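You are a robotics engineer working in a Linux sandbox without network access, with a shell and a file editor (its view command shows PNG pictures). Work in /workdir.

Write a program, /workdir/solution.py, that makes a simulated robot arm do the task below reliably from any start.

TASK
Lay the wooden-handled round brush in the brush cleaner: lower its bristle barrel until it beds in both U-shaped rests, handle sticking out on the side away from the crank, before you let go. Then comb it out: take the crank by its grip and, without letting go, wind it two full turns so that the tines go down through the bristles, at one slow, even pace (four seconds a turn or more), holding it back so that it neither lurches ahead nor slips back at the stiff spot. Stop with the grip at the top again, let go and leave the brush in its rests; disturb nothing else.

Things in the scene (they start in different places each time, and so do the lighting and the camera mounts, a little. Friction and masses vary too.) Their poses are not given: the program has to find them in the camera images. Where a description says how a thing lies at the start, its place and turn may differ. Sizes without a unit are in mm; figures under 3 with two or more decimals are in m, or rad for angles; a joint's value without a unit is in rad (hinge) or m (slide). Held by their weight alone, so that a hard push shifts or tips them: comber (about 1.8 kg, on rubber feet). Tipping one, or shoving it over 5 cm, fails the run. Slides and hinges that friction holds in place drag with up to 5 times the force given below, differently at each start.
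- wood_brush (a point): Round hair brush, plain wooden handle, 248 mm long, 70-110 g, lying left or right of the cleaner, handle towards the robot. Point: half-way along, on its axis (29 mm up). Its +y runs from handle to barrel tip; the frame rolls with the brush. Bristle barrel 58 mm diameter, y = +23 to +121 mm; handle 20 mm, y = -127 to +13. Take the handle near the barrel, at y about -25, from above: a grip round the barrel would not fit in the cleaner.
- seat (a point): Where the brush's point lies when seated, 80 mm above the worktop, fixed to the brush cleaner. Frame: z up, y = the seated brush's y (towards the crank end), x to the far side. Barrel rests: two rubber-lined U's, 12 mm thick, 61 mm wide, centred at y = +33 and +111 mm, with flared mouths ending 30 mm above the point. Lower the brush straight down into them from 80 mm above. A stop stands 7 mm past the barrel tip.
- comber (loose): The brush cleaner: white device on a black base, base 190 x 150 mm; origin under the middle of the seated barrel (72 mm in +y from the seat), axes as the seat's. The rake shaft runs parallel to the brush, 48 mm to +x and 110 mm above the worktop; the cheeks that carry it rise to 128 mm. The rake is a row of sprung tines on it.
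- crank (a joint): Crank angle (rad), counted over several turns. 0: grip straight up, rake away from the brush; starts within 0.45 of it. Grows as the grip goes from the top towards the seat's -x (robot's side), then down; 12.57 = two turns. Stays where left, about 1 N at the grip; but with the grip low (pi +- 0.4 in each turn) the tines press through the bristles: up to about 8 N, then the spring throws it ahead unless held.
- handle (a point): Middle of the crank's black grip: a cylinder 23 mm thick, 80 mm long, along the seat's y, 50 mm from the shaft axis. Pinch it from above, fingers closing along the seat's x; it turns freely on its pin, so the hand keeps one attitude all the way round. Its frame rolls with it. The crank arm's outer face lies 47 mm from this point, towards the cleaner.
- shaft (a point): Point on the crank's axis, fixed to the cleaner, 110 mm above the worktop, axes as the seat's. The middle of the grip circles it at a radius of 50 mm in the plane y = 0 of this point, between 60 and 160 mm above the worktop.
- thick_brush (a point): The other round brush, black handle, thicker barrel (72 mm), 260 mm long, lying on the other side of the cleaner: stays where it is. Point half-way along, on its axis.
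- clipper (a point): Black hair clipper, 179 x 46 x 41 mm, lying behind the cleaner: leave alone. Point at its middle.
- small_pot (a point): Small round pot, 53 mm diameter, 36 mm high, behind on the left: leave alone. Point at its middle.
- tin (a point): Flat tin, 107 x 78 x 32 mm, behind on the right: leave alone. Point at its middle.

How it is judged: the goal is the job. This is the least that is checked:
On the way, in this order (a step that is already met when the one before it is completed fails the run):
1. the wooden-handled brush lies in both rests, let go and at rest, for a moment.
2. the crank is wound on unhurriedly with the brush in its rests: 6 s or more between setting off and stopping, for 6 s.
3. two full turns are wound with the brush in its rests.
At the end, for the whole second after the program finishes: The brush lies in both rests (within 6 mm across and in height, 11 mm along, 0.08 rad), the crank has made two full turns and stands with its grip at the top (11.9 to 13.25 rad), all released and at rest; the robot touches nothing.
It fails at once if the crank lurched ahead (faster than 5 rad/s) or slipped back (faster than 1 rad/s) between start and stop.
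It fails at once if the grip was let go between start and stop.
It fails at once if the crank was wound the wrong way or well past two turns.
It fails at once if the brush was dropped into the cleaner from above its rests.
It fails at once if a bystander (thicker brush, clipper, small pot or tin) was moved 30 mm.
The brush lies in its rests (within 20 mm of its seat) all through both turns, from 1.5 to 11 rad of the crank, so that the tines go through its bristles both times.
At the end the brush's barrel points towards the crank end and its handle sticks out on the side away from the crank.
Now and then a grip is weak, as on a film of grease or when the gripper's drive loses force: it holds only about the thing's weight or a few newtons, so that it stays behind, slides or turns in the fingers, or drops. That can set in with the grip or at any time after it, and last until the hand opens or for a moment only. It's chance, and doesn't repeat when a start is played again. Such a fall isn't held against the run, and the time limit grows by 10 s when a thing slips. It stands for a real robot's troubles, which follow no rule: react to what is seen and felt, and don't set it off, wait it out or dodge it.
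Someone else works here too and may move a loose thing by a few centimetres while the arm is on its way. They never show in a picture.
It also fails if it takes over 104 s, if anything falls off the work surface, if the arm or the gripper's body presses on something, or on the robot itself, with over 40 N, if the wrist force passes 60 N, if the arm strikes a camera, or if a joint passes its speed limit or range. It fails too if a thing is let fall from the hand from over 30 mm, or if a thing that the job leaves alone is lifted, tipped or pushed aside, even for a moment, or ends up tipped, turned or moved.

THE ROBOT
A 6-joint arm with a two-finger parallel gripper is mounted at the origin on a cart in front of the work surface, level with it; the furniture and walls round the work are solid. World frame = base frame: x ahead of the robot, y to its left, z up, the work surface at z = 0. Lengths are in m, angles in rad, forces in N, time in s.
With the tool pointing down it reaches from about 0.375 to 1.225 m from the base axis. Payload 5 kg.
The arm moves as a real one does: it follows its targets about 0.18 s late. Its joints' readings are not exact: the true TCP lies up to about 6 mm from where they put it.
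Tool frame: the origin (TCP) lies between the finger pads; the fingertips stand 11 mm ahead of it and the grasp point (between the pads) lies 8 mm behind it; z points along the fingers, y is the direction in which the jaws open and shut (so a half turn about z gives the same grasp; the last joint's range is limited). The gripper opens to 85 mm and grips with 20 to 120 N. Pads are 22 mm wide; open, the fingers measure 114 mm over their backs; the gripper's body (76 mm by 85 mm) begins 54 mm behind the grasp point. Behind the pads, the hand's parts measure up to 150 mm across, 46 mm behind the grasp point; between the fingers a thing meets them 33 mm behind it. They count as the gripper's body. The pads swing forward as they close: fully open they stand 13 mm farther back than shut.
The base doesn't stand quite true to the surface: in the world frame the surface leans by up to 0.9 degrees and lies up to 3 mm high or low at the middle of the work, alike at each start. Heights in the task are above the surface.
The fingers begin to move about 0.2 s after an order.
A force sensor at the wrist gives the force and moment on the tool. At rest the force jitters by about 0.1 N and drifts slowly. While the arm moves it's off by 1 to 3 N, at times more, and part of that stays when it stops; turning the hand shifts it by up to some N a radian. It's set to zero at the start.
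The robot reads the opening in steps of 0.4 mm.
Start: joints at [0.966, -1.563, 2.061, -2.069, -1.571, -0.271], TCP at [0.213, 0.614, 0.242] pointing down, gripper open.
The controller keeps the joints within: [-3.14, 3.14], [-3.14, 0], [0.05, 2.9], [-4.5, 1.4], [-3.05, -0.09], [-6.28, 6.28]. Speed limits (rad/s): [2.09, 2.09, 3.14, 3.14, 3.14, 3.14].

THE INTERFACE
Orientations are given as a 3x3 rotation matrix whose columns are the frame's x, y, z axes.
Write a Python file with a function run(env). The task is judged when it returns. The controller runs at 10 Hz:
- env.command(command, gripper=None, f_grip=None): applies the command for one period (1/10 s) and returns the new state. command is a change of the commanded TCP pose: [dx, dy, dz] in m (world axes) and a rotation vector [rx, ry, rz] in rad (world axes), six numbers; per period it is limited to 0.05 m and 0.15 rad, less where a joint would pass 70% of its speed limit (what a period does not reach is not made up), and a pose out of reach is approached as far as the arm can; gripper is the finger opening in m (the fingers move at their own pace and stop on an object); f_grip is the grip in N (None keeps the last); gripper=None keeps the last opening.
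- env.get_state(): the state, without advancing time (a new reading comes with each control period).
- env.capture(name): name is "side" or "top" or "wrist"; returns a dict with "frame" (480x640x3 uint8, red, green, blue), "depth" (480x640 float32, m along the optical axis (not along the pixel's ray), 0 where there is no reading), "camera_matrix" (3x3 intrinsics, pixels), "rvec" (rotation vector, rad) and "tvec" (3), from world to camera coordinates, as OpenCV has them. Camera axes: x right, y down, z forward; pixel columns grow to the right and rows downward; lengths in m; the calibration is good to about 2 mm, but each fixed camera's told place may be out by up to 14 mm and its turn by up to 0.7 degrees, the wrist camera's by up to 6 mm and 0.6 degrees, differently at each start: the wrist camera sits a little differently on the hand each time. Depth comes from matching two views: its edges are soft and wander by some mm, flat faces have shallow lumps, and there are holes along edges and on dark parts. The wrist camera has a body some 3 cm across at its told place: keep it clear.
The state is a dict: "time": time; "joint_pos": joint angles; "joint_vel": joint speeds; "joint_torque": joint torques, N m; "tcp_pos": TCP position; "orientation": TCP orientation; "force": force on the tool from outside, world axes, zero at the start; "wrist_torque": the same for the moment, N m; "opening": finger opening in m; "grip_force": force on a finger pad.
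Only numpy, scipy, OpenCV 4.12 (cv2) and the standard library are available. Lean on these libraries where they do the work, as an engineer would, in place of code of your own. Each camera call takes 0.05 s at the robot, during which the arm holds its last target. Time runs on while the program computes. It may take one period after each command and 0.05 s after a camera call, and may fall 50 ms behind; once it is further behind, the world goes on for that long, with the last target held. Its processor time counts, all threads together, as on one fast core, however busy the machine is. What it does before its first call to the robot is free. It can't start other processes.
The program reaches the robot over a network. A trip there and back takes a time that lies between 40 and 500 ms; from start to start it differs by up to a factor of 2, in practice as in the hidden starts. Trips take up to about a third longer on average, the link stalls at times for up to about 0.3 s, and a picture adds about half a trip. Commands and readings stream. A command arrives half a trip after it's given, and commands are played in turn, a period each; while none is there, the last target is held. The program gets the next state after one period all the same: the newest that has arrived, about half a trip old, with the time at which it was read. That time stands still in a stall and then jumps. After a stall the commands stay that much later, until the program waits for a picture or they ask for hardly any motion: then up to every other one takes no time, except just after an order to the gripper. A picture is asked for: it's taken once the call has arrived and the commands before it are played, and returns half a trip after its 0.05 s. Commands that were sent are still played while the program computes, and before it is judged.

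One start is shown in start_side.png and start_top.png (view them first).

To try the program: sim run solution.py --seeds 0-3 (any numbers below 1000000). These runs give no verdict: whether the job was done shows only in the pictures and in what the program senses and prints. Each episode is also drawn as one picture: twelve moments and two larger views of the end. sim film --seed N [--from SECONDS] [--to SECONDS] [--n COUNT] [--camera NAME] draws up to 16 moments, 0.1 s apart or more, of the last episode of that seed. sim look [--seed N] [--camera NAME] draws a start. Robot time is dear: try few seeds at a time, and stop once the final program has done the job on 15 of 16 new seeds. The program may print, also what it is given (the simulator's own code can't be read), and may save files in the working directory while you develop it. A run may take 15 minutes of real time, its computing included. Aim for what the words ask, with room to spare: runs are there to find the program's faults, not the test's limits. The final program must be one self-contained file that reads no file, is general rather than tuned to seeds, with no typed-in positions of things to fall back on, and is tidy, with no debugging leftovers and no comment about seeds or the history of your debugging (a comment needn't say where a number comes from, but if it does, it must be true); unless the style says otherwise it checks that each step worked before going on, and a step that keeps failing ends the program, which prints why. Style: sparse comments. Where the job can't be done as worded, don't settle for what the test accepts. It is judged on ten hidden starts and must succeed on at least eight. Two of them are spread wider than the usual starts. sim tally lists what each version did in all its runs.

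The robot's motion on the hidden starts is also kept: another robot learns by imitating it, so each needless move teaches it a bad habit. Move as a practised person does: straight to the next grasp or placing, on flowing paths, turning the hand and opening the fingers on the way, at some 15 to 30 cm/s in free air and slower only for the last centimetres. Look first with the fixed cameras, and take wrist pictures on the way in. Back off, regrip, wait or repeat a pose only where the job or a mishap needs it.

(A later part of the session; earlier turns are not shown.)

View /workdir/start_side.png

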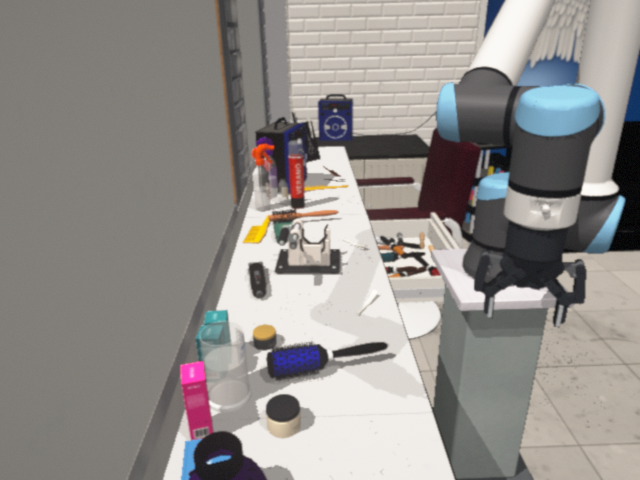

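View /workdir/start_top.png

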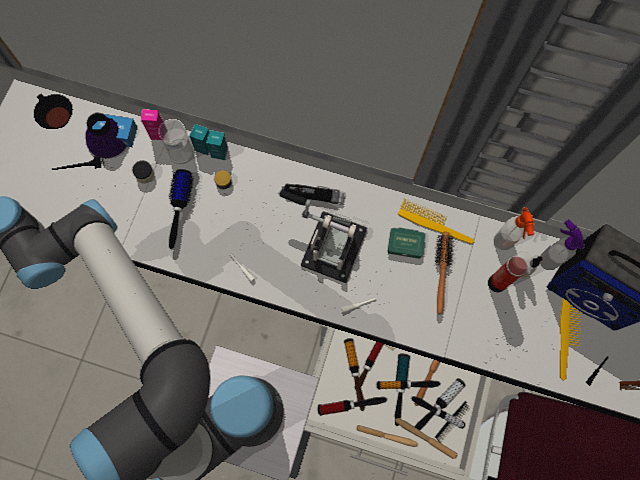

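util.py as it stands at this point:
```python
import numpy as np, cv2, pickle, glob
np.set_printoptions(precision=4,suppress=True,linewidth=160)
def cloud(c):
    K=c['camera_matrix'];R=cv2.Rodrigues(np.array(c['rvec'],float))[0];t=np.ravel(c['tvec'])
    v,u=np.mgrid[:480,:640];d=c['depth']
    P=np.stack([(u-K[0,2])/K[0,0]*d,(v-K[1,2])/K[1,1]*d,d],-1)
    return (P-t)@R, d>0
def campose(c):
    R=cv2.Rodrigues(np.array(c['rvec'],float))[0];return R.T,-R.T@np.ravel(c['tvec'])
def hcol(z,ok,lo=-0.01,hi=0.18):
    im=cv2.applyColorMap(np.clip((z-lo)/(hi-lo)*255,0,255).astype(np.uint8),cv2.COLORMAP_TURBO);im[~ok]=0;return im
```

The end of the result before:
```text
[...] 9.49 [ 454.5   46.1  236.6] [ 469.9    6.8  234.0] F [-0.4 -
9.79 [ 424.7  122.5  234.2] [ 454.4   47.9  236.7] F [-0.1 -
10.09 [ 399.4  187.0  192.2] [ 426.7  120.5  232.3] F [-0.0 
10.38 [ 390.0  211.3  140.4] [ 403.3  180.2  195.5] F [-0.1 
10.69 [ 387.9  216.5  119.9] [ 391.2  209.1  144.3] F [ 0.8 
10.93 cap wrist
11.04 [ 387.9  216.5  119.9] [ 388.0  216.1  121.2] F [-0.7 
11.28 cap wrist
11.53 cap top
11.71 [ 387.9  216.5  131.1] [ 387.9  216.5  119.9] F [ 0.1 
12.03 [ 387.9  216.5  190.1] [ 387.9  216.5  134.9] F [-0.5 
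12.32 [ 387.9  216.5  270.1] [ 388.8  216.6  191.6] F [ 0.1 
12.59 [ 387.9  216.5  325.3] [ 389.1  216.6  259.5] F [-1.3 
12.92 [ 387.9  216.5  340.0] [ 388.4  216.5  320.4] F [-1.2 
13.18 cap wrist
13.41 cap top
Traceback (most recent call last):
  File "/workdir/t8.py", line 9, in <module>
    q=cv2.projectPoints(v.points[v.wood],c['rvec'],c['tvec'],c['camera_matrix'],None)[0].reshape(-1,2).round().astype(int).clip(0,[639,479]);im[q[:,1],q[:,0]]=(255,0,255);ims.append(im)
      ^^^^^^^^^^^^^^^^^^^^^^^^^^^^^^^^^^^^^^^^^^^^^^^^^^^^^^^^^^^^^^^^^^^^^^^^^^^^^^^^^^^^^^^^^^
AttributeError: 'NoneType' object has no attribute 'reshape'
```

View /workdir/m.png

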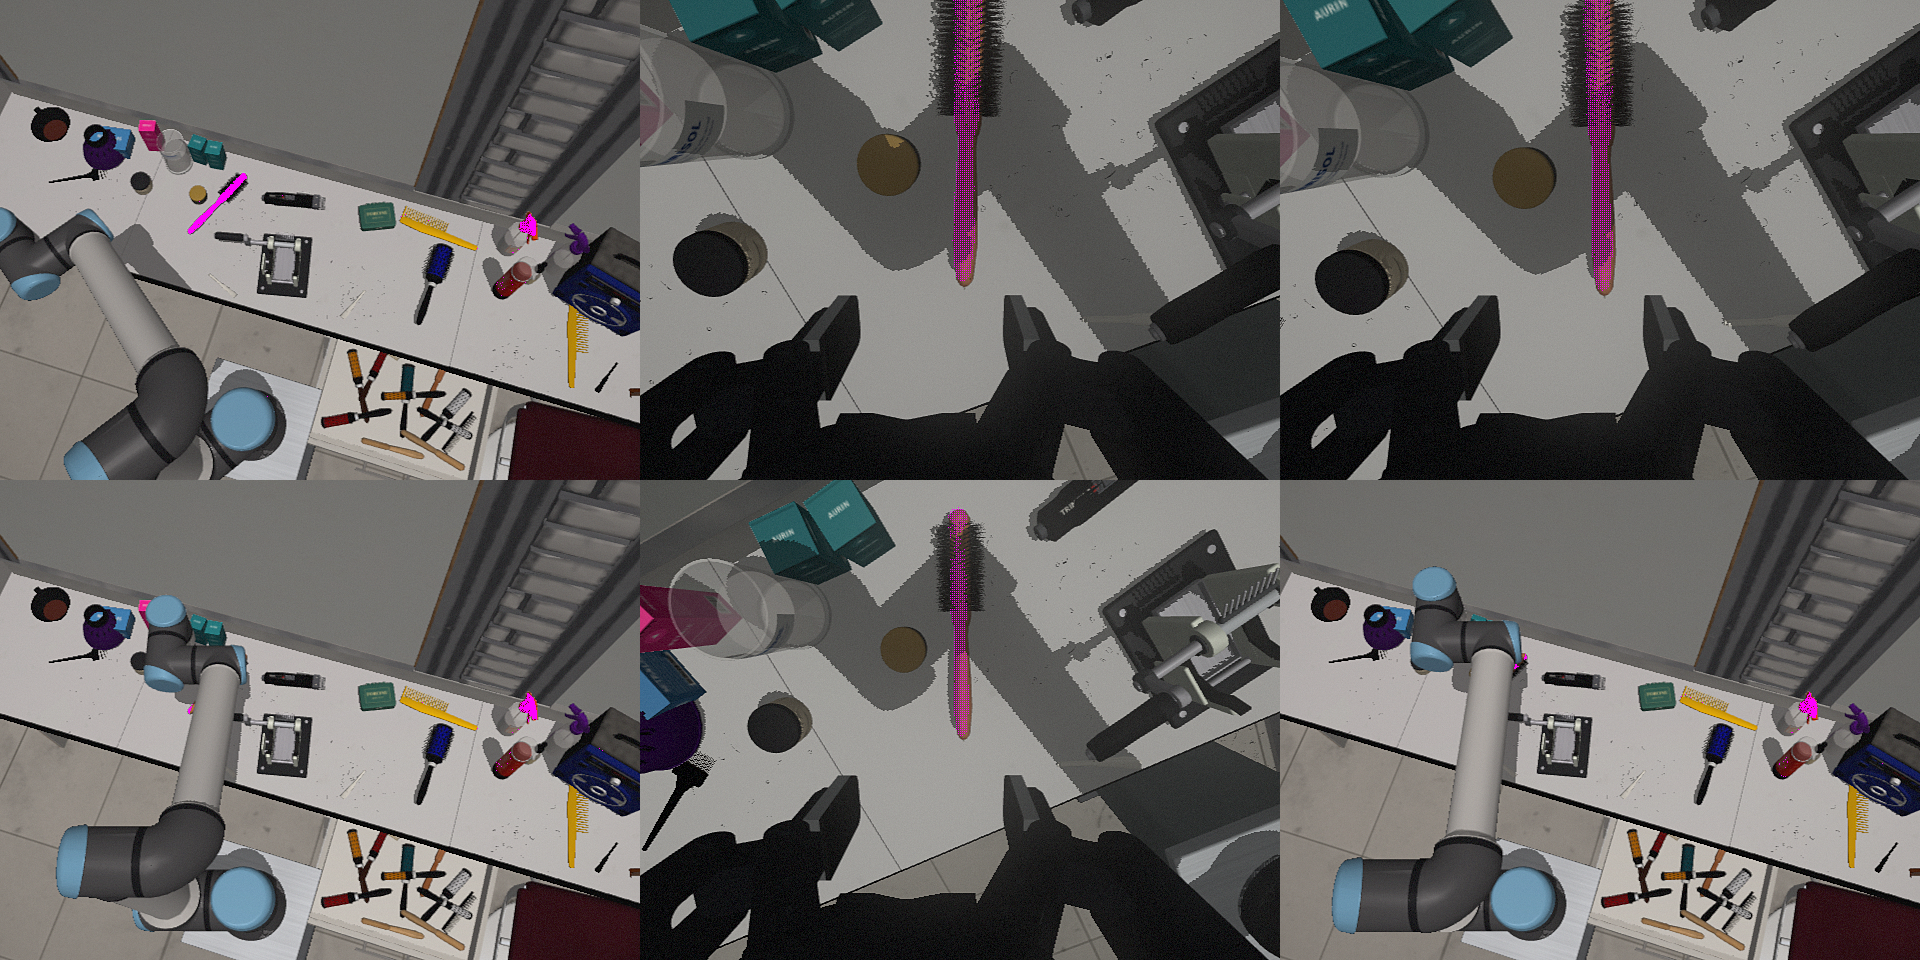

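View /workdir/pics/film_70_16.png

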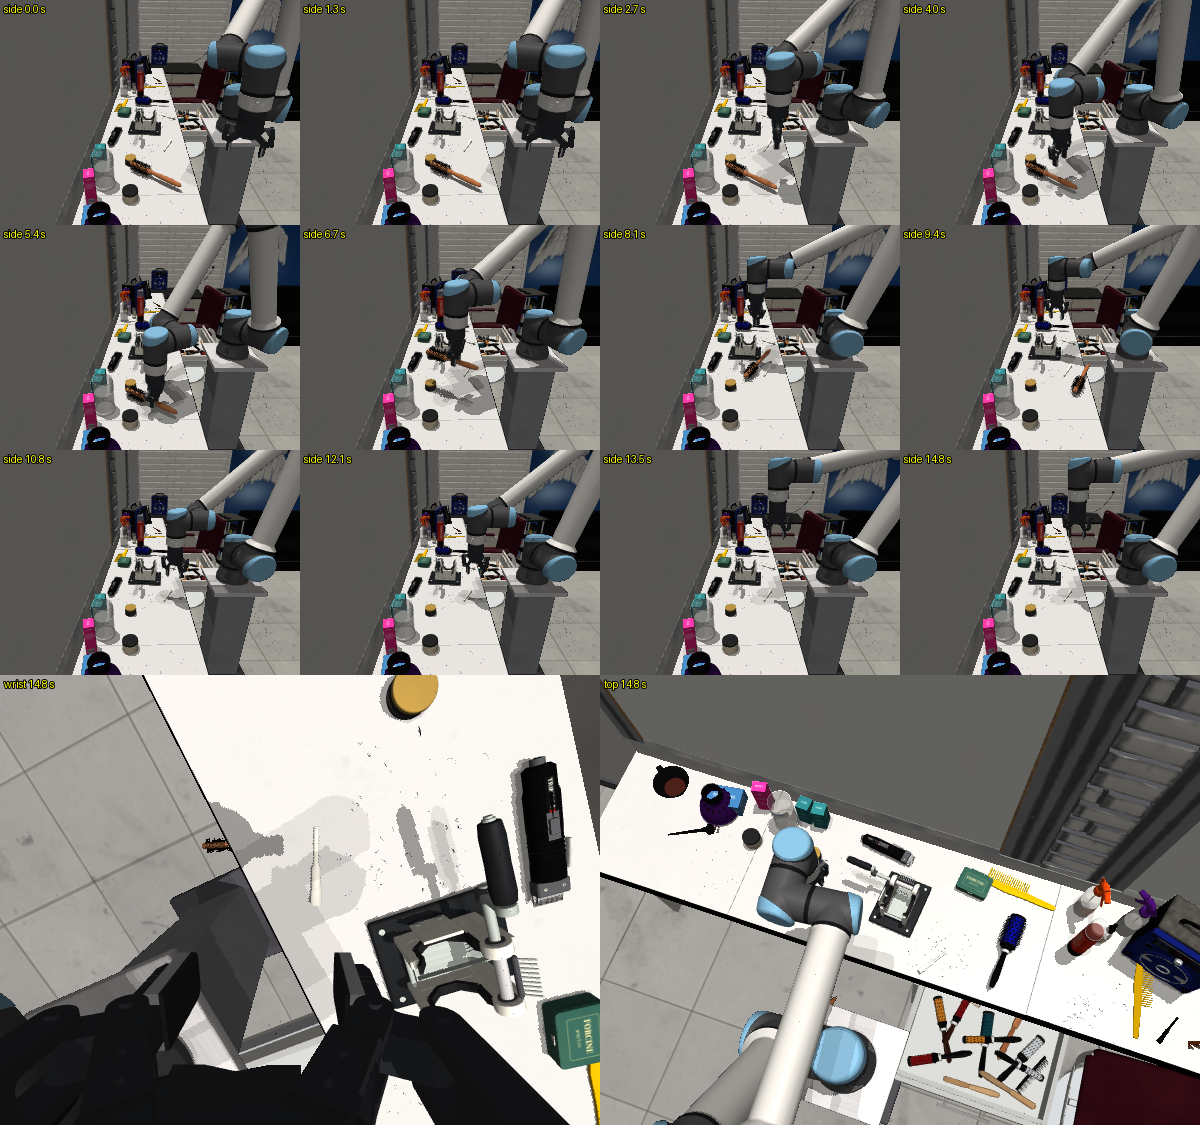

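```bash
cd /workdir; sed -n 1,345p solution.py; awk 'length>120{print FILENAME": "FNR}' solution.py; python3 - <<'E'
from util import *
for f in sorted(glob.glob('data/run_5[5-9]*')):
    s0,L=pickle.load(open(f,'rb'));L=[e for e in L if e[0]=='cmd']
    try: i=[k for k,e in enumerate(L) if e[2]==0][-1];j=[k for k,e in enumerate(L) if k>i and e[2]][0]
    except IndexError: continue
    S=[e[3] for e in L[i:j]];t=np.array([s['time'] for s in S]);p=np.array([s['tcp_pos'] for s in S]);k=np.diff(t)>.03
    w=np.linalg.norm(np.diff(p,axis=0),axis=1)[k]/np.diff(t)[k]/.05;print(f,np.percentile(w[15:-5],[0,5,50,95,100]).round(2))
E
```

```text
"""Lay the wooden brush in the brush cleaner, then wind its crank two turns."""
from dataclasses import dataclass

import cv2
import numpy as np
from scipy.interpolate import BPoly
from scipy.optimize import least_squares
from scipy.spatial.distance import cdist
from scipy.spatial.transform import Rotation

MM = 1e-3
UP = np.array([0.0, 0.0, 1.0])

# Cleaner, in its own frame (origin on the worktop, under the seated barrel).
SEAT = np.array([0, -72, 80]) * MM
SHAFT = np.array([48, 160, 110]) * MM
CRANK_RADIUS = 50 * MM
BASE_MIDDLE, BASE_HALF = np.array([17, 0, 17]) * MM, np.array([95, 75]) * MM
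REST_OUTLINE = np.array([(-41, 111), (-30.5, 94), (-30.5, 70), (-12, 50.5),
                         (12, 50.5), (30.5, 70), (30.5, 100)]) * MM

# Brush: radius of the wood along its axis, and the span of the bristles.
WOOD_Y = np.array([-127, -120, -105, -85, -60, -35, -20, -8, 3, 9, 20, 110, 121]) * MM
WOOD_R = np.array([5, 7.5, 9.7, 11.2, 10.5, 8.7, 7.5, 6.7, 7.8, 10, 11.7, 11.5, 6]) * MM
BRISTLES = (22 * MM, 112 * MM)


class Failure(Exception):
    pass


@dataclass
class Pose:
    R: np.ndarray
    p: np.ndarray

    def __matmul__(self, other):
        return Pose(self.R @ other.R, self.at(other.p))

    def at(self, points):
        return np.asarray(points) @ self.R.T + self.p

    def local(self, points):
        return (np.asarray(points) - self.p) @ self.R

    def inv(self):
        return Pose(self.R.T, -self.p @ self.R)

    def shifted(self, offset):
        return Pose(self.R, self.p + offset)


def unit(v):
    return v / np.linalg.norm(v)


def axes_along(y, up=UP):
    """Axes with y exactly as given and z as near to `up` as that allows."""
    y = unit(np.asarray(y, float))
    x = unit(np.cross(y, up))
    return np.column_stack([x, y, np.cross(x, y)])


def planar(x, y, yaw):
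    c, s = np.cos(yaw), np.sin(yaw)
    return Pose(np.array([[c, -s, 0], [s, c, 0], [0, 0, 1]]), np.array([x, y, 0.0]))


def thin(points, count):
    return points[np.linspace(0, len(points) - 1, min(count, len(points))).astype(int)]


def radial(points):
    return np.hypot(points[..., 0], points[..., 2])


# ---------------------------------------------------------------- perception

def camera_pose(shot):
    R = cv2.Rodrigues(np.asarray(shot["rvec"], float))[0]
    return Pose(R, np.ravel(shot["tvec"])).inv()


def unproject(shot, v, u):
    K = shot["camera_matrix"]
    rays = np.column_stack([(u - K[0, 2]) / K[0, 0], (v - K[1, 2]) / K[1, 1], np.ones(len(u))])
    return rays * shot["depth"][v, u, None]


def find_wall(points):
    """The x of the wall behind the worktop, or infinity if too little of it shows."""
    high = points[(points[:, 2] > 0.07) & (points[:, 0] > 0.65) & (np.abs(points[:, 1]) < 0.3)]
    if len(high) > 200:
        face = high[np.abs(high[:, 0] - np.percentile(high[:, 0], 75)) < 15 * MM]
        if len(face) > 200 and face[:, 2].std() > 0.025 and face[:, 1].std() > 0.03:
            return np.median(face[:, 0])
    return np.inf


class View:
    """A picture as world points, less the hand and the wall, with the frame of the worktop it shows."""

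    def __init__(self, shot, camera, tool=None):
        self.tool = tool
        step, noise = (1, 5 * MM) if tool is None else (2, 1 * MM)
        v, u = step * np.array(np.nonzero(shot["depth"][::step, ::step] > 0))
        points = camera.at(unproject(shot, v, u))
        keep = (points[:, 2] > -0.05) & (points[:, 2] < 0.36) & (np.abs(points[:, 1]) < 0.8)
        if tool is not None:
            x, y, z = tool.local(points).T
            hand = (z < -30 * MM) & (np.abs(x) < 30 * MM) & (np.abs(y) < 85 * MM)
            keep &= ~(hand | (z < 14 * MM) & (np.abs(x) < 14 * MM) & (np.abs(np.abs(y) - 34 * MM) < 28 * MM))
        self.wall = find_wall(points[keep])
        keep &= points[:, 0] < self.wall - 8 * MM - 4 * noise
        v, u, self.points = v[keep], u[keep], points[keep]
        spread = cv2.morphologyEx(shot["depth"], cv2.MORPH_GRADIENT, np.ones((3, 3), np.uint8))
        self.firm = spread[v, u] < (np.inf if tool is None else 5 * MM)
        self.table = self.fit_worktop(noise)
        self.height = self.table.local(self.points)[:, 2]

        # Colours are judged with the haze taken off and the worktop as white.
        frame = shot["frame"] if tool is None else cv2.GaussianBlur(shot["frame"], (5, 5), 0)
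        colours = frame[v, u] - np.percentile(frame[::8, ::8], 0.5)
        white = np.percentile(thin(colours[np.abs(self.height) < 2 * noise], 2000), 75, axis=0)
        balanced = np.clip(colours * (200 / white), 0, 255).astype(np.uint8)
        self.hue, saturation, value = cv2.cvtColor(balanced[None], cv2.COLOR_RGB2HSV)[0].T
        self.coloured = (saturation > 90) & (value > 28)
        self.wood = self.coloured & (self.hue >= 7) & (self.hue <= 16)
        self.dark = ~self.wood & (value < 72)

    def fit_worktop(self, noise):
        low = thin(self.points[self.firm & (self.points[:, 2] < 0.04)], 1000)
        if len(low) < 200:
            raise Failure("the worktop is not in view")
        A = np.column_stack([low[:, :2], np.ones(len(low))])
        plane = [0, 0, np.percentile(low[:, 2], 35)]
        for scale in (3 * noise, noise):
            plane = least_squares(lambda c: A @ c - low[:, 2], plane, jac=lambda c: A,
                                  loss="cauchy", f_scale=scale, max_nfev=15).x
        return Pose(axes_along([0, 1, plane[1]], np.r_[-plane[:2], 1]), plane[2] * UP)


def camera_offset(shot, camera_on_tool):
    """Error of the wrist camera's told place, from where it shows the fully open pads."""
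    points = camera_on_tool.at(unproject(shot, *np.nonzero((shot["depth"] > 0) & (shot["depth"] < 0.17))))
    eye = camera_on_tool.p
    offsets = []
    for side in (-1, 1):
        pad = points[(np.abs(side * points[:, 1] - 46 * MM) < 12 * MM) & (np.abs(points[:, 0]) < 20 * MM)
                     & (np.abs(points[:, 2] + 12 * MM) < 20 * MM)]
        body = pad[pad[:, 2] < -14 * MM]
        if len(body) < 100:
            raise Failure("the wrist camera does not show the finger pads")
        inner = np.percentile(side * body[:, 1], 3)
        edge = np.percentile(body[:, 0], 97)
        inner = np.median(side * body[side * body[:, 1] < inner + 1.5 * MM, 1])
        edge = np.median(body[body[:, 0] > edge - 1.5 * MM, 0])
        # The tip lies where the last ray that meets the pad crosses the pad's near edge.
        slope = np.percentile((eye[0] - pad[:, 0]) / (pad[:, 2] - eye[2]), 0.3)
        tip = eye[2] + (eye[0] - edge) / slope
        offsets.append([11 * MM - edge, -side * inner, -7 * MM - tip])
    return np.mean(offsets, axis=0)


def rod(points, centre, radius, y0, y1):
    """Distance to a cylinder that lies along y; its measures in mm."""
    across = np.hypot(points[..., 0] - centre[0] * MM, points[..., 2] - centre[1] * MM) - radius * MM
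    return extrude(across, np.abs(points[..., 1] - (y0 + y1) / 2 * MM) - (y1 - y0) / 2 * MM)


def extrude(across, along):
    return np.minimum(np.maximum(across, along), 0) + np.hypot(np.maximum(across, 0), np.maximum(along, 0))


def spoke(angle):
    return np.array([-np.sin(angle), 0, np.cos(angle)])


def cleaner_distance(points, crank):
    """Distance from points in the cleaner's frame to its upper parts; `crank` is the grip's (x, z) from the shaft."""
    shaft = SHAFT[::2] / MM
    grip = shaft + crank / MM
    bearing = np.arctan2(-crank[0], crank[1]) + 0.65
    rake = shaft + 15 * np.array([np.cos(bearing), np.sin(bearing)])
    mirrored = points.copy()
    mirrored[:, 1] = np.abs(points[:, 1])
    start, along = REST_OUTLINE[:-1], np.diff(REST_OUTLINE, axis=0)
    rel = points[:, None, ::2] - start
    share = np.clip((rel * along).sum(-1) / (along ** 2).sum(-1), 0, 1)
    outline = np.linalg.norm(rel - share[..., None] * along, axis=-1).min(1)
    stop = np.abs(points - np.array([0, 58.5, 60]) * MM) - np.array([24, 2.5, 30]) * MM
    return np.min([
        rod(points, shaft, 6, 0, 100), rod(points, shaft, 7.7, -39, 39), rod(points, shaft, 10.5, 99, 113),
        rod(mirrored, shaft, 17, 31, 47), rod(points, rake, 4, -28, 28),
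        rod(points, grip, 10, 102, 112), rod(points, grip, 11.5, 114, 194),
        np.hypot(outline, np.maximum(np.abs(mirrored[:, 1] - 39 * MM) - 6 * MM, 0)),
        extrude(extrude(stop[:, 0], stop[:, 2]), stop[:, 1])], axis=0)


def on_crank(points):
    return (np.abs(points[:, 1] - 0.155) < 0.05) & (radial(points - SHAFT) < 0.075) & (points[:, 2] > 0.046)


def locate_crank(points):
    """Roughly the grip's (x, z) from the shaft, from points in the cleaner's frame, and whether it shows."""
    grip = points[on_crank(points)] - SHAFT
    if len(grip) < 30:
        return np.r_[0, CRANK_RADIUS], False
    return np.median(grip, axis=0)[::2] - [0, 9 * MM], True


class CleanerFinder:
    LOW, CELL, SHAPE = np.array([-100, -100, 8]) * MM, 4 * MM, (59, 82, 48)

    def __init__(self):
        cells = self.LOW + (np.indices(self.SHAPE).reshape(3, -1).T + 0.5) * self.CELL
        distance = np.min([np.abs(cleaner_distance(cells, CRANK_RADIUS * spoke(a)[::2]))
                           for a in np.linspace(-0.4, 0.4, 5)], axis=0)
        votes = np.maximum(1 - (distance / (9 * MM)) ** 2, -0.4)
        on_base = np.all(np.abs(cells - BASE_MIDDLE)[:, :2] < BASE_HALF, axis=1)
        votes = np.where(cells[:, 2] < 0.03, np.where(on_base, 1, -0.4), votes).reshape(self.SHAPE)
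        self.votes = np.pad(votes[1:-1, 1:-1, 1:-1], 1).astype(np.float32)

    def search(self, points, xs, ys, yaws):
        """The planar pose, out of a grid, at which most points lie on the cleaner."""
        places = np.stack(np.meshgrid(xs, ys), -1).reshape(-1, 2)
        best = (-np.inf,)
        for yaw in yaws:
            R = planar(0, 0, yaw).R
            cell = ((points @ R - self.LOW) / self.CELL).astype(np.int32)
            shift = np.rint(places @ R[:2, :2] / self.CELL).astype(np.int32)
            index = (cell[:, 0] - shift[:, :1], cell[:, 1] - shift[:, 1:], cell[None, :, 2])
            score = self.votes.take(np.ravel_multi_index(index, self.SHAPE, mode="clip")).sum(1)
            best = max(best, (score.max(), *places[score.argmax()], yaw))
        return np.array(best[1:])

    def from_afar(self, view):
        """A rough pose, from the tall parts and the black base."""
        points = view.table.local(view.points)
        around = (points[:, 0] > 0.3) & (np.abs(points[:, 1]) < 0.42) & ~view.coloured
        tall = points[around & (view.height > 0.075) & (view.height < 0.185)]
        base = points[around & view.dark & (view.height > 0) & (view.height < 0.035)]
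        if min(len(tall), len(base)) < 50:
            raise Failure("the cleaner is not to be seen")
        base[:, 2] = BASE_MIDDLE[2]
        x, y, yaw = self.search(np.vstack([thin(tall, 150), thin(base, 200)]), np.arange(0.36, 0.7, 0.015),
                                np.arange(-0.3, 0.3, 0.015), np.arange(-0.75, 0.76, 0.15))
        near = np.arange(-4, 5) * 4 * MM
        return planar(*self.search(np.vstack([thin(tall, 500), thin(base, 1500)]), x + near, y + near,
                                   yaw + np.arange(-5, 6) * 0.03))

    def from_close(self, view, guess, brush, reach=0.06):
        """The cleaner's pose and crank angle (None if the grip is out of view), or None."""
        points = view.points[view.firm & ~view.wood & (view.height > 0.046) & (view.height < 0.18)]
        points = points[np.all(np.abs(guess.local(points)[:, :2] - [0.02, 0.07]) < np.r_[0.07, 0.14] + reach, axis=1)]
        if brush is not None:
            points = points[radial(brush.local(points)) > 32 * MM]
        if len(points) < 150:
            return None
        points, guess = view.table.local(points), view.table.inv() @ guess
        near = np.arange(-reach, reach + MM, 6 * MM)
        start = self.search(thin(points, 300), guess.p[0] + near, guess.p[1] + near,
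                            np.arctan2(guess.R[1, 0], guess.R[0, 0]) + np.arange(-5, 6) * 0.06)
        local = planar(*start).local(points)
        on_frame = (np.abs(local[:, 0] - 0.012) < 0.065) & (np.abs(local[:, 1] - 0.028) < 0.085) & ~on_crank(local)
        if on_frame.sum() < 120:
            return None
        crank, seen = locate_crank(local)
        points = np.vstack([thin(points[on_frame], 700), thin(points[on_crank(local)], 200)])

        def residual(x):
            return np.r_[cleaner_distance(planar(*x[:3]).local(points), x[3:]), 0.02 * (x[3:] - crank)]

        x = np.r_[start, crank]
        for scale in (3 * MM, 0.8 * MM):
            x = least_squares(residual, x, loss="cauchy", f_scale=scale, x_scale=[1, 1, 10, 1, 1],
                              ftol=1e-4, max_nfev=12).x
        on_it = np.abs(residual(x)[:-2]) < 2 * MM
        if on_it.mean() < 0.65 or np.ptp(planar(*x[:3]).local(points[on_it])[:, 1]) < 0.07:
            return None
        seen = seen and abs(np.hypot(*x[3:]) - CRANK_RADIUS) < 5 * MM
        return view.table @ planar(*x[:3]), (np.arctan2(-x[3], x[4]) if seen else None)


def wood_patch(view, near=None):
    """The points of the largest long, narrow, wood-coloured patch."""
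    use = view.wood & view.firm & (view.height > 0.008)
    use &= view.height < 0.17 if near is None else np.linalg.norm(view.points - near, axis=1) < 0.25
    points, hue = view.points[use], view.hue[use]
    if len(points) < 40:
        return None
    cells = ((points[:, :2] - points[:, :2].min(0)) / 0.005).astype(int)
    grid = np.zeros(cells.max(0) + 1, np.uint8)
    grid[tuple(cells.T)] = 1
    labels = cv2.connectedComponents(cv2.dilate(grid, np.ones((7, 7), np.uint8)))[1][tuple(cells.T)]
    sizes = np.bincount(labels)
    for label in np.argsort(-sizes)[:np.sum(sizes >= 40)]:
        patch = points[labels == label]
        axis, middle = cv2.fitLine(np.float32(thin(patch, 300) / MM), cv2.DIST_L1, 0, 0.1, 0.01).reshape(2, 3)
        slim = np.linalg.norm(np.cross(patch - middle * MM, axis), axis=1) < 20 * MM
        if (slim.mean() > 0.6 and 0.07 < np.ptp(patch[slim] @ axis) < 0.34 and abs(axis[2]) < 0.8
                and 9 <= np.median(hue[labels == label]) <= 15):
            return patch[slim]
    return None


def wood_distance(points):
    y = points[..., 1]
    across = radial(points) - np.interp(y, WOOD_Y, WOOD_R)
    return extrude(across, np.maximum(WOOD_Y[0] - y, y - WOOD_Y[-1]))


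def find_brush(view, near=None):
    """The wooden brush's pose (z as near to up as its axis allows), or None."""
    wood = wood_patch(view, near)
    if wood is None:
        return None
    wood = thin(wood, 700)
    close = view.tool is not None
    direction = np.linalg.svd(wood - wood.mean(0), full_matrices=False)[2][0]
    pose = Pose(axes_along(direction), wood.mean(0) - (8 * MM if close else 0) * UP)

    def moved(x):
        return pose @ Pose(axes_along([x[3], 1, x[4]]), np.array(x[:3]))

    def refine(residual, scale):
        fit = least_squares(lambda x: np.r_[residual(moved(x).local(wood)), 1e-3 * x], np.zeros(5),
                            loss="cauchy", f_scale=scale, x_scale=[1, 3, 1, 10, 10], ftol=1e-4, max_nfev=12)
        return moved(fit.x)

    if close:
        pose = refine(lambda q: radial(q) - 10 * MM, 3 * MM)

    # Which end is the barrel, and where: by the wood's outline and the dark bristles round it.
    dark = pose.local(view.points[view.dark & (view.height > 0.012)])
    dark = thin(dark[(radial(dark) < 27 * MM) & (np.abs(dark[:, 0]) > 12 * MM) & (np.abs(dark[:, 1]) < 0.2)], 300)
    local = thin(pose.local(wood), 250)
    shifts = np.arange(-0.12, 0.12, 3 * MM)[:, None, None] * [0, 1, 0]
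    options = []
    for flip in (planar(0, 0, 0), planar(0, 0, np.pi)):
        q = flip.local(local) - shifts
        miss = wood_distance(q) / (3 * MM) if close else np.maximum(np.abs(q[..., 1]) - 0.115, 0) / (10 * MM)
        y = (flip.local(dark) - shifts)[..., 1]
        stray = ((y < BRISTLES[0]) | (y > BRISTLES[1])).sum(1) / max(len(dark), 30)
        cost = np.minimum(miss ** 2, 4).mean(1) + (0.5 if close else 0.1) * stray
data/run_5570397757.pkl [0.85 0.88 0.9  0.93 0.95]
data/run_5571936906.pkl [0.84 0.89 0.9  0.94 0.95]
data/run_5572301980.pkl [0.52 0.87 0.9  0.93 0.95]
data/run_5575482148.pkl [0.78 0.89 0.9  0.94 0.95]
data/run_5624921119.pkl [0.31 0.48 0.88 0.89 0.89]
data/run_5814846841.pkl [0.8  0.85 0.9  0.92 0.94]
data/run_5855503632.pkl [0.83 0.88 0.9  0.93 0.95]
data/run_5856295527.pkl [0.3  0.85 0.9  0.94 0.95]
data/run_5857270779.pkl [0.55 0.86 0.9  0.94 0.95]
data/run_5962857771.pkl [0.39 0.86 0.9  0.93 0.95]
```

```bash
cd /workdir; sim run solution.py --seeds 100-107
```

```text
seed 100: ran (33.24 s, 0.13 s of it while the program computed)
  peaks (forces smoothed over 0.04 s; joint_speed as a share of its limit): {'wrist_N': 13.72, 'joint_speed': 0.48}
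  printed:
     13.2 s: the brush lies in its rests
     31.9 s: two turns are wound; the grip stands -0.02 rad from the top
seed 101: ran (33.01 s, 0.16 s of it while the program computed)
  peaks (forces smoothed over 0.04 s; joint_speed as a share of its limit): {'wrist_N': 15.68, 'joint_speed': 0.51}
  printed:
     13.0 s: the brush lies in its rests
     31.6 s: two turns are wound; the grip stands -0.05 rad from the top
seed 102: ran (31.98 s, 0.21 s of it while the program computed)
  peaks (forces smoothed over 0.04 s; joint_speed as a share of its limit): {'wrist_N': 14.17, 'joint_speed': 0.48}; upsets: ['brush_wood was moved 26 mm at 2.3 s']
  printed:
     12.6 s: the brush lies in its rests
     30.6 s: two turns are wound; the grip stands -0.03 rad from the top
seed 103: ran (33.03 s, 0.17 s of it while the program computed)
  peaks (forces smoothed over 0.04 s; joint_speed as a share of its limit): {'wrist_N': 16.26, 'joint_speed': 0.52}; upsets: ['brush_wood was moved 18 mm at 2.3 s']
  printed:
     13.8 s: the brush lies in its rests
     31.7 s: two turns are wound; the grip stands -0.06 rad from the top
seed 104: ran (33.98 s, 0.14 s of it while the program computed)
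  peaks (forces smoothed over 0.04 s; joint_speed as a share of its limit): {'wrist_N': 14.72, 'joint_speed': 0.32}
  printed:
     14.1 s: the brush lies in its rests
     32.6 s: two turns are wound; the grip stands -0.06 rad from the top
seed 105: ran (34.32 s, 0.16 s of it while the program computed)
  peaks (forces smoothed over 0.04 s; joint_speed as a share of its limit): {'wrist_N': 13.88, 'joint_speed': 0.32}; upsets: ['brush_wood was moved 29 mm at 4.6 s']
  printed:
     14.7 s: the brush lies in its rests
     33.0 s: two turns are wound; the grip stands -0.03 rad from the top
seed 106: ran (33.76 s, 0.14 s of it while the program computed)
  peaks (forces smoothed over 0.04 s; joint_speed as a share of its limit): {'wrist_N': 17.33, 'joint_speed': 0.54}
  printed:
     14.1 s: the brush lies in its rests
     32.4 s: two turns are wound; the grip stands -0.05 rad from the top
seed 107: ran (33.8 s, 0.15 s of it while the program computed)
  peaks (forces smoothed over 0.04 s; joint_speed as a share of its limit): {'wrist_N': 14.9, 'joint_speed': 0.32}
  printed:
     14.2 s: the brush lies in its rests
     32.4 s: two turns are wound; the grip stands -0.07 rad from the top
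seed 100 drawn, picture: /workdir/pics/film_78_100.png
seed 101 drawn, picture: /workdir/pics/film_78_101.png
seed 102 drawn, picture: /workdir/pics/film_78_102.png
seed 103 drawn, picture: /workdir/pics/film_78_103.png
seed 104 drawn, picture: /workdir/pics/film_78_104.png
seed 105 drawn, picture: /workdir/pics/film_78_105.png
seed 106 drawn, picture: /workdir/pics/film_78_106.png
seed 107 drawn, picture: /workdir/pics/film_78_107.png
8 run
```

```bash
cd /workdir; sim run solution.py --seeds 108-115; python3 -c "
import cv2,numpy as np,glob
ims=[]
for s in range(100,116):
    im=cv2.imread(sorted(glob.glob('pics/film_*_%d.png'%s))[-1]);a=im[675:,:600][150:,100:500];b=im[675:,600:][60:360,100:560];x=np.hstack([a,b]);x=cv2.resize(x,None,fx=.75,fy=.75,interpolation=cv2.INTER_AREA);cv2.putText(x,str(s),(5,20),0,.7,(0,0,255),2);ims.append(x)
ims+=[0*x]*2
cv2.imwrite('m.png',np.vstack([np.hstack(ims[i:i+3]) for i in range(0,18,3)]))"; sim film --seed 104 --from 5 --to 18 --n 16 --camera top
```

View /workdir/m.png

```text
seed 108: ran (33.15 s, 0.15 s of it while the program computed)
  peaks (forces smoothed over 0.04 s; joint_speed as a share of its limit): {'wrist_N': 14.29, 'joint_speed': 0.51}; upsets: ['brush_wood was moved 27 mm at 2.0 s']
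  printed:
     13.6 s: the brush lies in its rests
     31.8 s: two turns are wound; the grip stands -0.04 rad from the top
seed 109: ran (32.19 s, 0.12 s of it while the program computed)
  peaks (forces smoothed over 0.04 s; joint_speed as a share of its limit): {'wrist_N': 13.58, 'joint_speed': 0.5}
  printed:
     12.8 s: the brush lies in its rests
     30.8 s: two turns are wound; the grip stands -0.03 rad from the top
seed 110: ran (35.35 s, 0.22 s of it while the program computed)
  peaks (forces smoothed over 0.04 s; joint_speed as a share of its limit): {'wrist_N': 14.89, 'joint_speed': 0.33}
  printed:
     15.3 s: the brush lies in its rests
     34.0 s: two turns are wound; the grip stands -0.05 rad from the top
seed 111: ran (33.07 s, 0.17 s of it while the program computed)
  peaks (forces smoothed over 0.04 s; joint_speed as a share of its limit): {'wrist_N': 14.44, 'joint_speed': 0.5}
  printed:
     13.6 s: the brush lies in its rests
     31.7 s: two turns are wound; the grip stands -0.04 rad from the top
seed 112: ran (33.89 s, 0.19 s of it while the program computed)
  peaks (forces smoothed over 0.04 s; joint_speed as a share of its limit): {'wrist_N': 15.06, 'joint_speed': 0.32}
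  printed:
     14.2 s: the brush lies in its rests
     32.5 s: two turns are wound; the grip stands -0.06 rad from the top
seed 113: ran (33.5 s, 0.14 s of it while the program computed)
  peaks (forces smoothed over 0.04 s; joint_speed as a share of its limit): {'wrist_N': 15.13, 'joint_speed': 0.32}
  printed:
     14.1 s: the brush lies in its rests
     32.1 s: two turns are wound; the grip stands -0.02 rad from the top
seed 114: ran (33.1 s, 0.14 s of it while the program computed)
  peaks (forces smoothed over 0.04 s; joint_speed as a share of its limit): {'wrist_N': 15.41, 'joint_speed': 0.51}
  printed:
     13.0 s: the brush lies in its rests
     31.7 s: two turns are wound; the grip stands -0.04 rad from the top
seed 115: ran (34.81 s, 0.12 s of it while the program computed)
  peaks (forces smoothed over 0.04 s; joint_speed as a share of its limit): {'wrist_N': 13.21, 'joint_speed': 0.34}
  printed:
     14.8 s: the brush lies in its rests
     33.4 s: two turns are wound; the grip stands -0.03 rad from the top
seed 108 drawn, picture: /workdir/pics/film_86_108.png
seed 109 drawn, picture: /workdir/pics/film_86_109.png
seed 110 drawn, picture: /workdir/pics/film_86_110.png
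seed 111 drawn, picture: /workdir/pics/film_86_111.png
seed 112 drawn, picture: /workdir/pics/film_86_112.png
seed 113 drawn, picture: /workdir/pics/film_86_113.png
seed 114 drawn, picture: /workdir/pics/film_86_114.png
seed 115 drawn, picture: /workdir/pics/film_86_115.png
8 run
picture: /workdir/pics/part_2_104.png
```

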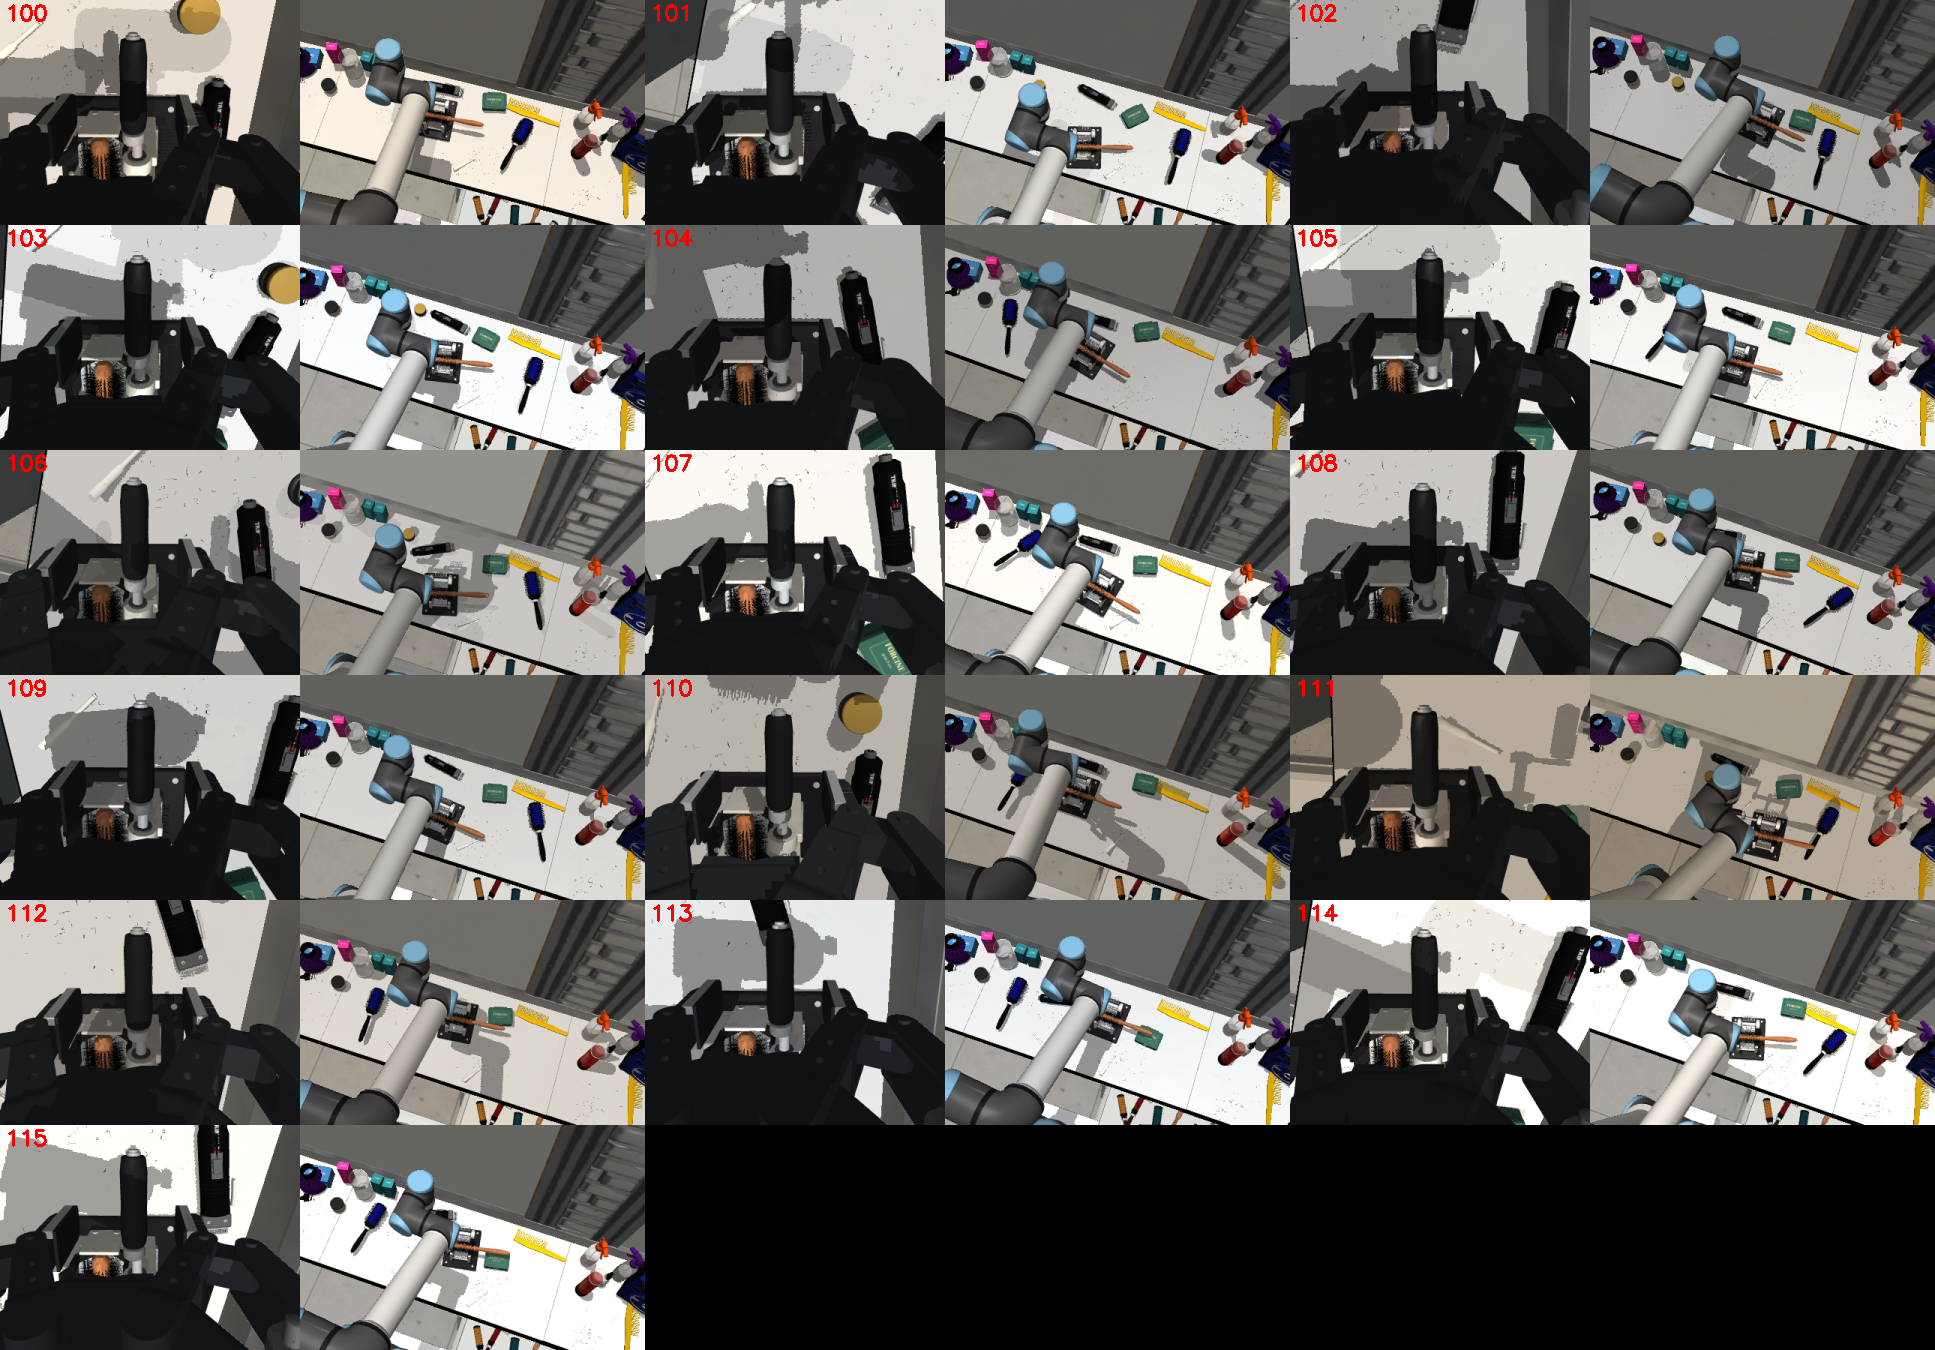

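```bash
cd /workdir; for s in 105 107 110 111 113 115; do sim film --seed $s --n 2 --camera side; done | awk '{print $2}' > l.txt; python3 -c "
import cv2,numpy as np
ims=[cv2.imread(f.strip()) for f in open('l.txt')];print(ims[0].shape)
cv2.imwrite('m.png',np.vstack([np.hstack(ims[i:i+2]) for i in (0,2,4)]))"; sim tally | tail -30; cmp solution.py <(cat part1.py part2.py) && grep -nE "seed|open\(|show\(|pickle" solution.py; wc -l solution.py
```

View /workdir/m.png

```text
(450, 1200, 3)
versions 1-4: 11 runs
version 5, dev.py: 8 runs, on seeds 4-11; peak wrist force 71 N, highest fall 8 mm, largest shift of a thing to be left alone 2 mm
version 6, cap.py: 32 runs, on seeds 8-39; peak wrist force 0 N, highest fall 0 mm, largest shift of a thing to be left alone 0 mm
version 7, dev.py: 5 runs, on seeds 6-7,12,35,39; peak wrist force 17 N, highest fall 0 mm, largest shift of a thing to be left alone 0 mm
version 8, dev.py: 4 runs, on seeds 8-9,28,35; peak wrist force 16 N, highest fall 0 mm, largest shift of a thing to be left alone 0 mm
version 9, stall.py: 1 runs, on seeds 7; peak wrist force 36 N, highest fall 1 mm, largest shift of a thing to be left alone 0 mm
version 10, stall.py: 1 runs, on seeds 7; peak wrist force 61 N, highest fall 1 mm, largest shift of a thing to be left alone 0 mm
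version 11, wall.py: 1 runs, on seeds 7; peak wrist force 16 N, highest fall 0 mm, largest shift of a thing to be left alone 0 mm
version 12, dev.py: 4 runs, on seeds 13-14,18,26; peak wrist force 17 N, highest fall 0 mm, largest shift of a thing to be left alone 0 mm
version 13, drop6.py: 1 runs, on seeds 14; peak wrist force 15 N, highest fall 0 mm, largest shift of a thing to be left alone 0 mm
version 14, drop14.py: 1 runs, on seeds 15; peak wrist force 16 N, highest fall 58 mm, largest shift of a thing to be left alone 0 mm
version 15, drop28.py: 1 runs, on seeds 16; peak wrist force 2 N, highest fall 502 mm, largest shift of a thing to be left alone 0 mm
version 16, solution.py as it stands: 16 runs, on seeds 100-115; peak wrist force 17 N, highest fall 0 mm, largest shift of a thing to be left alone 0 mm
850 solution.py
```

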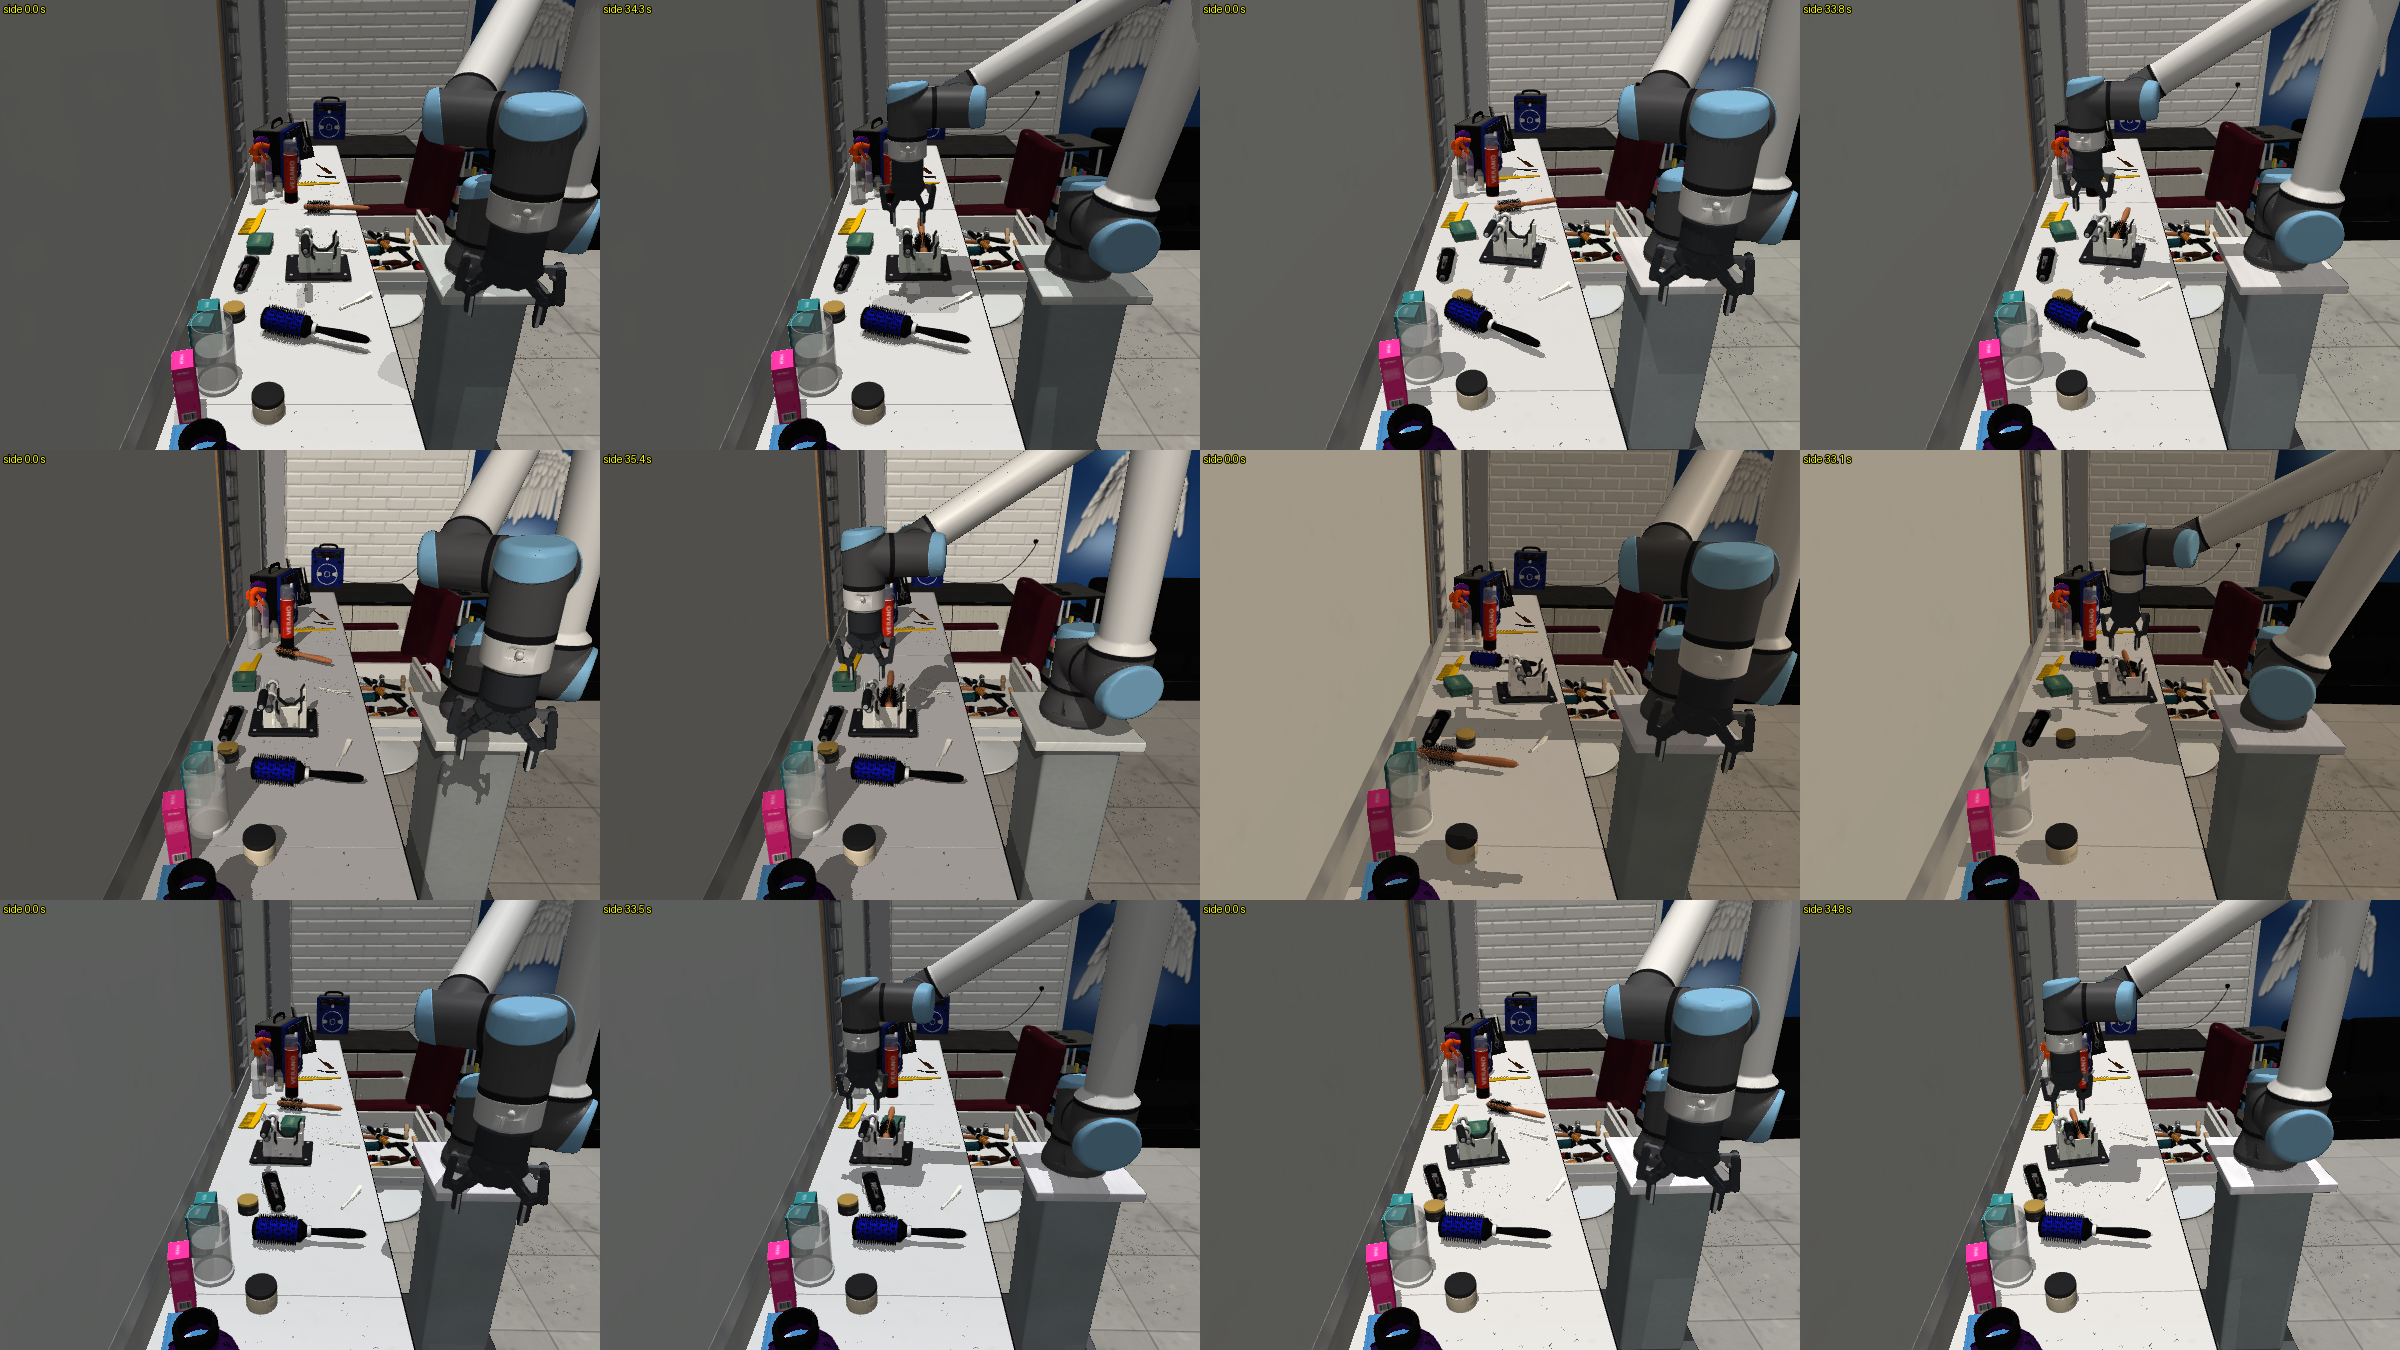

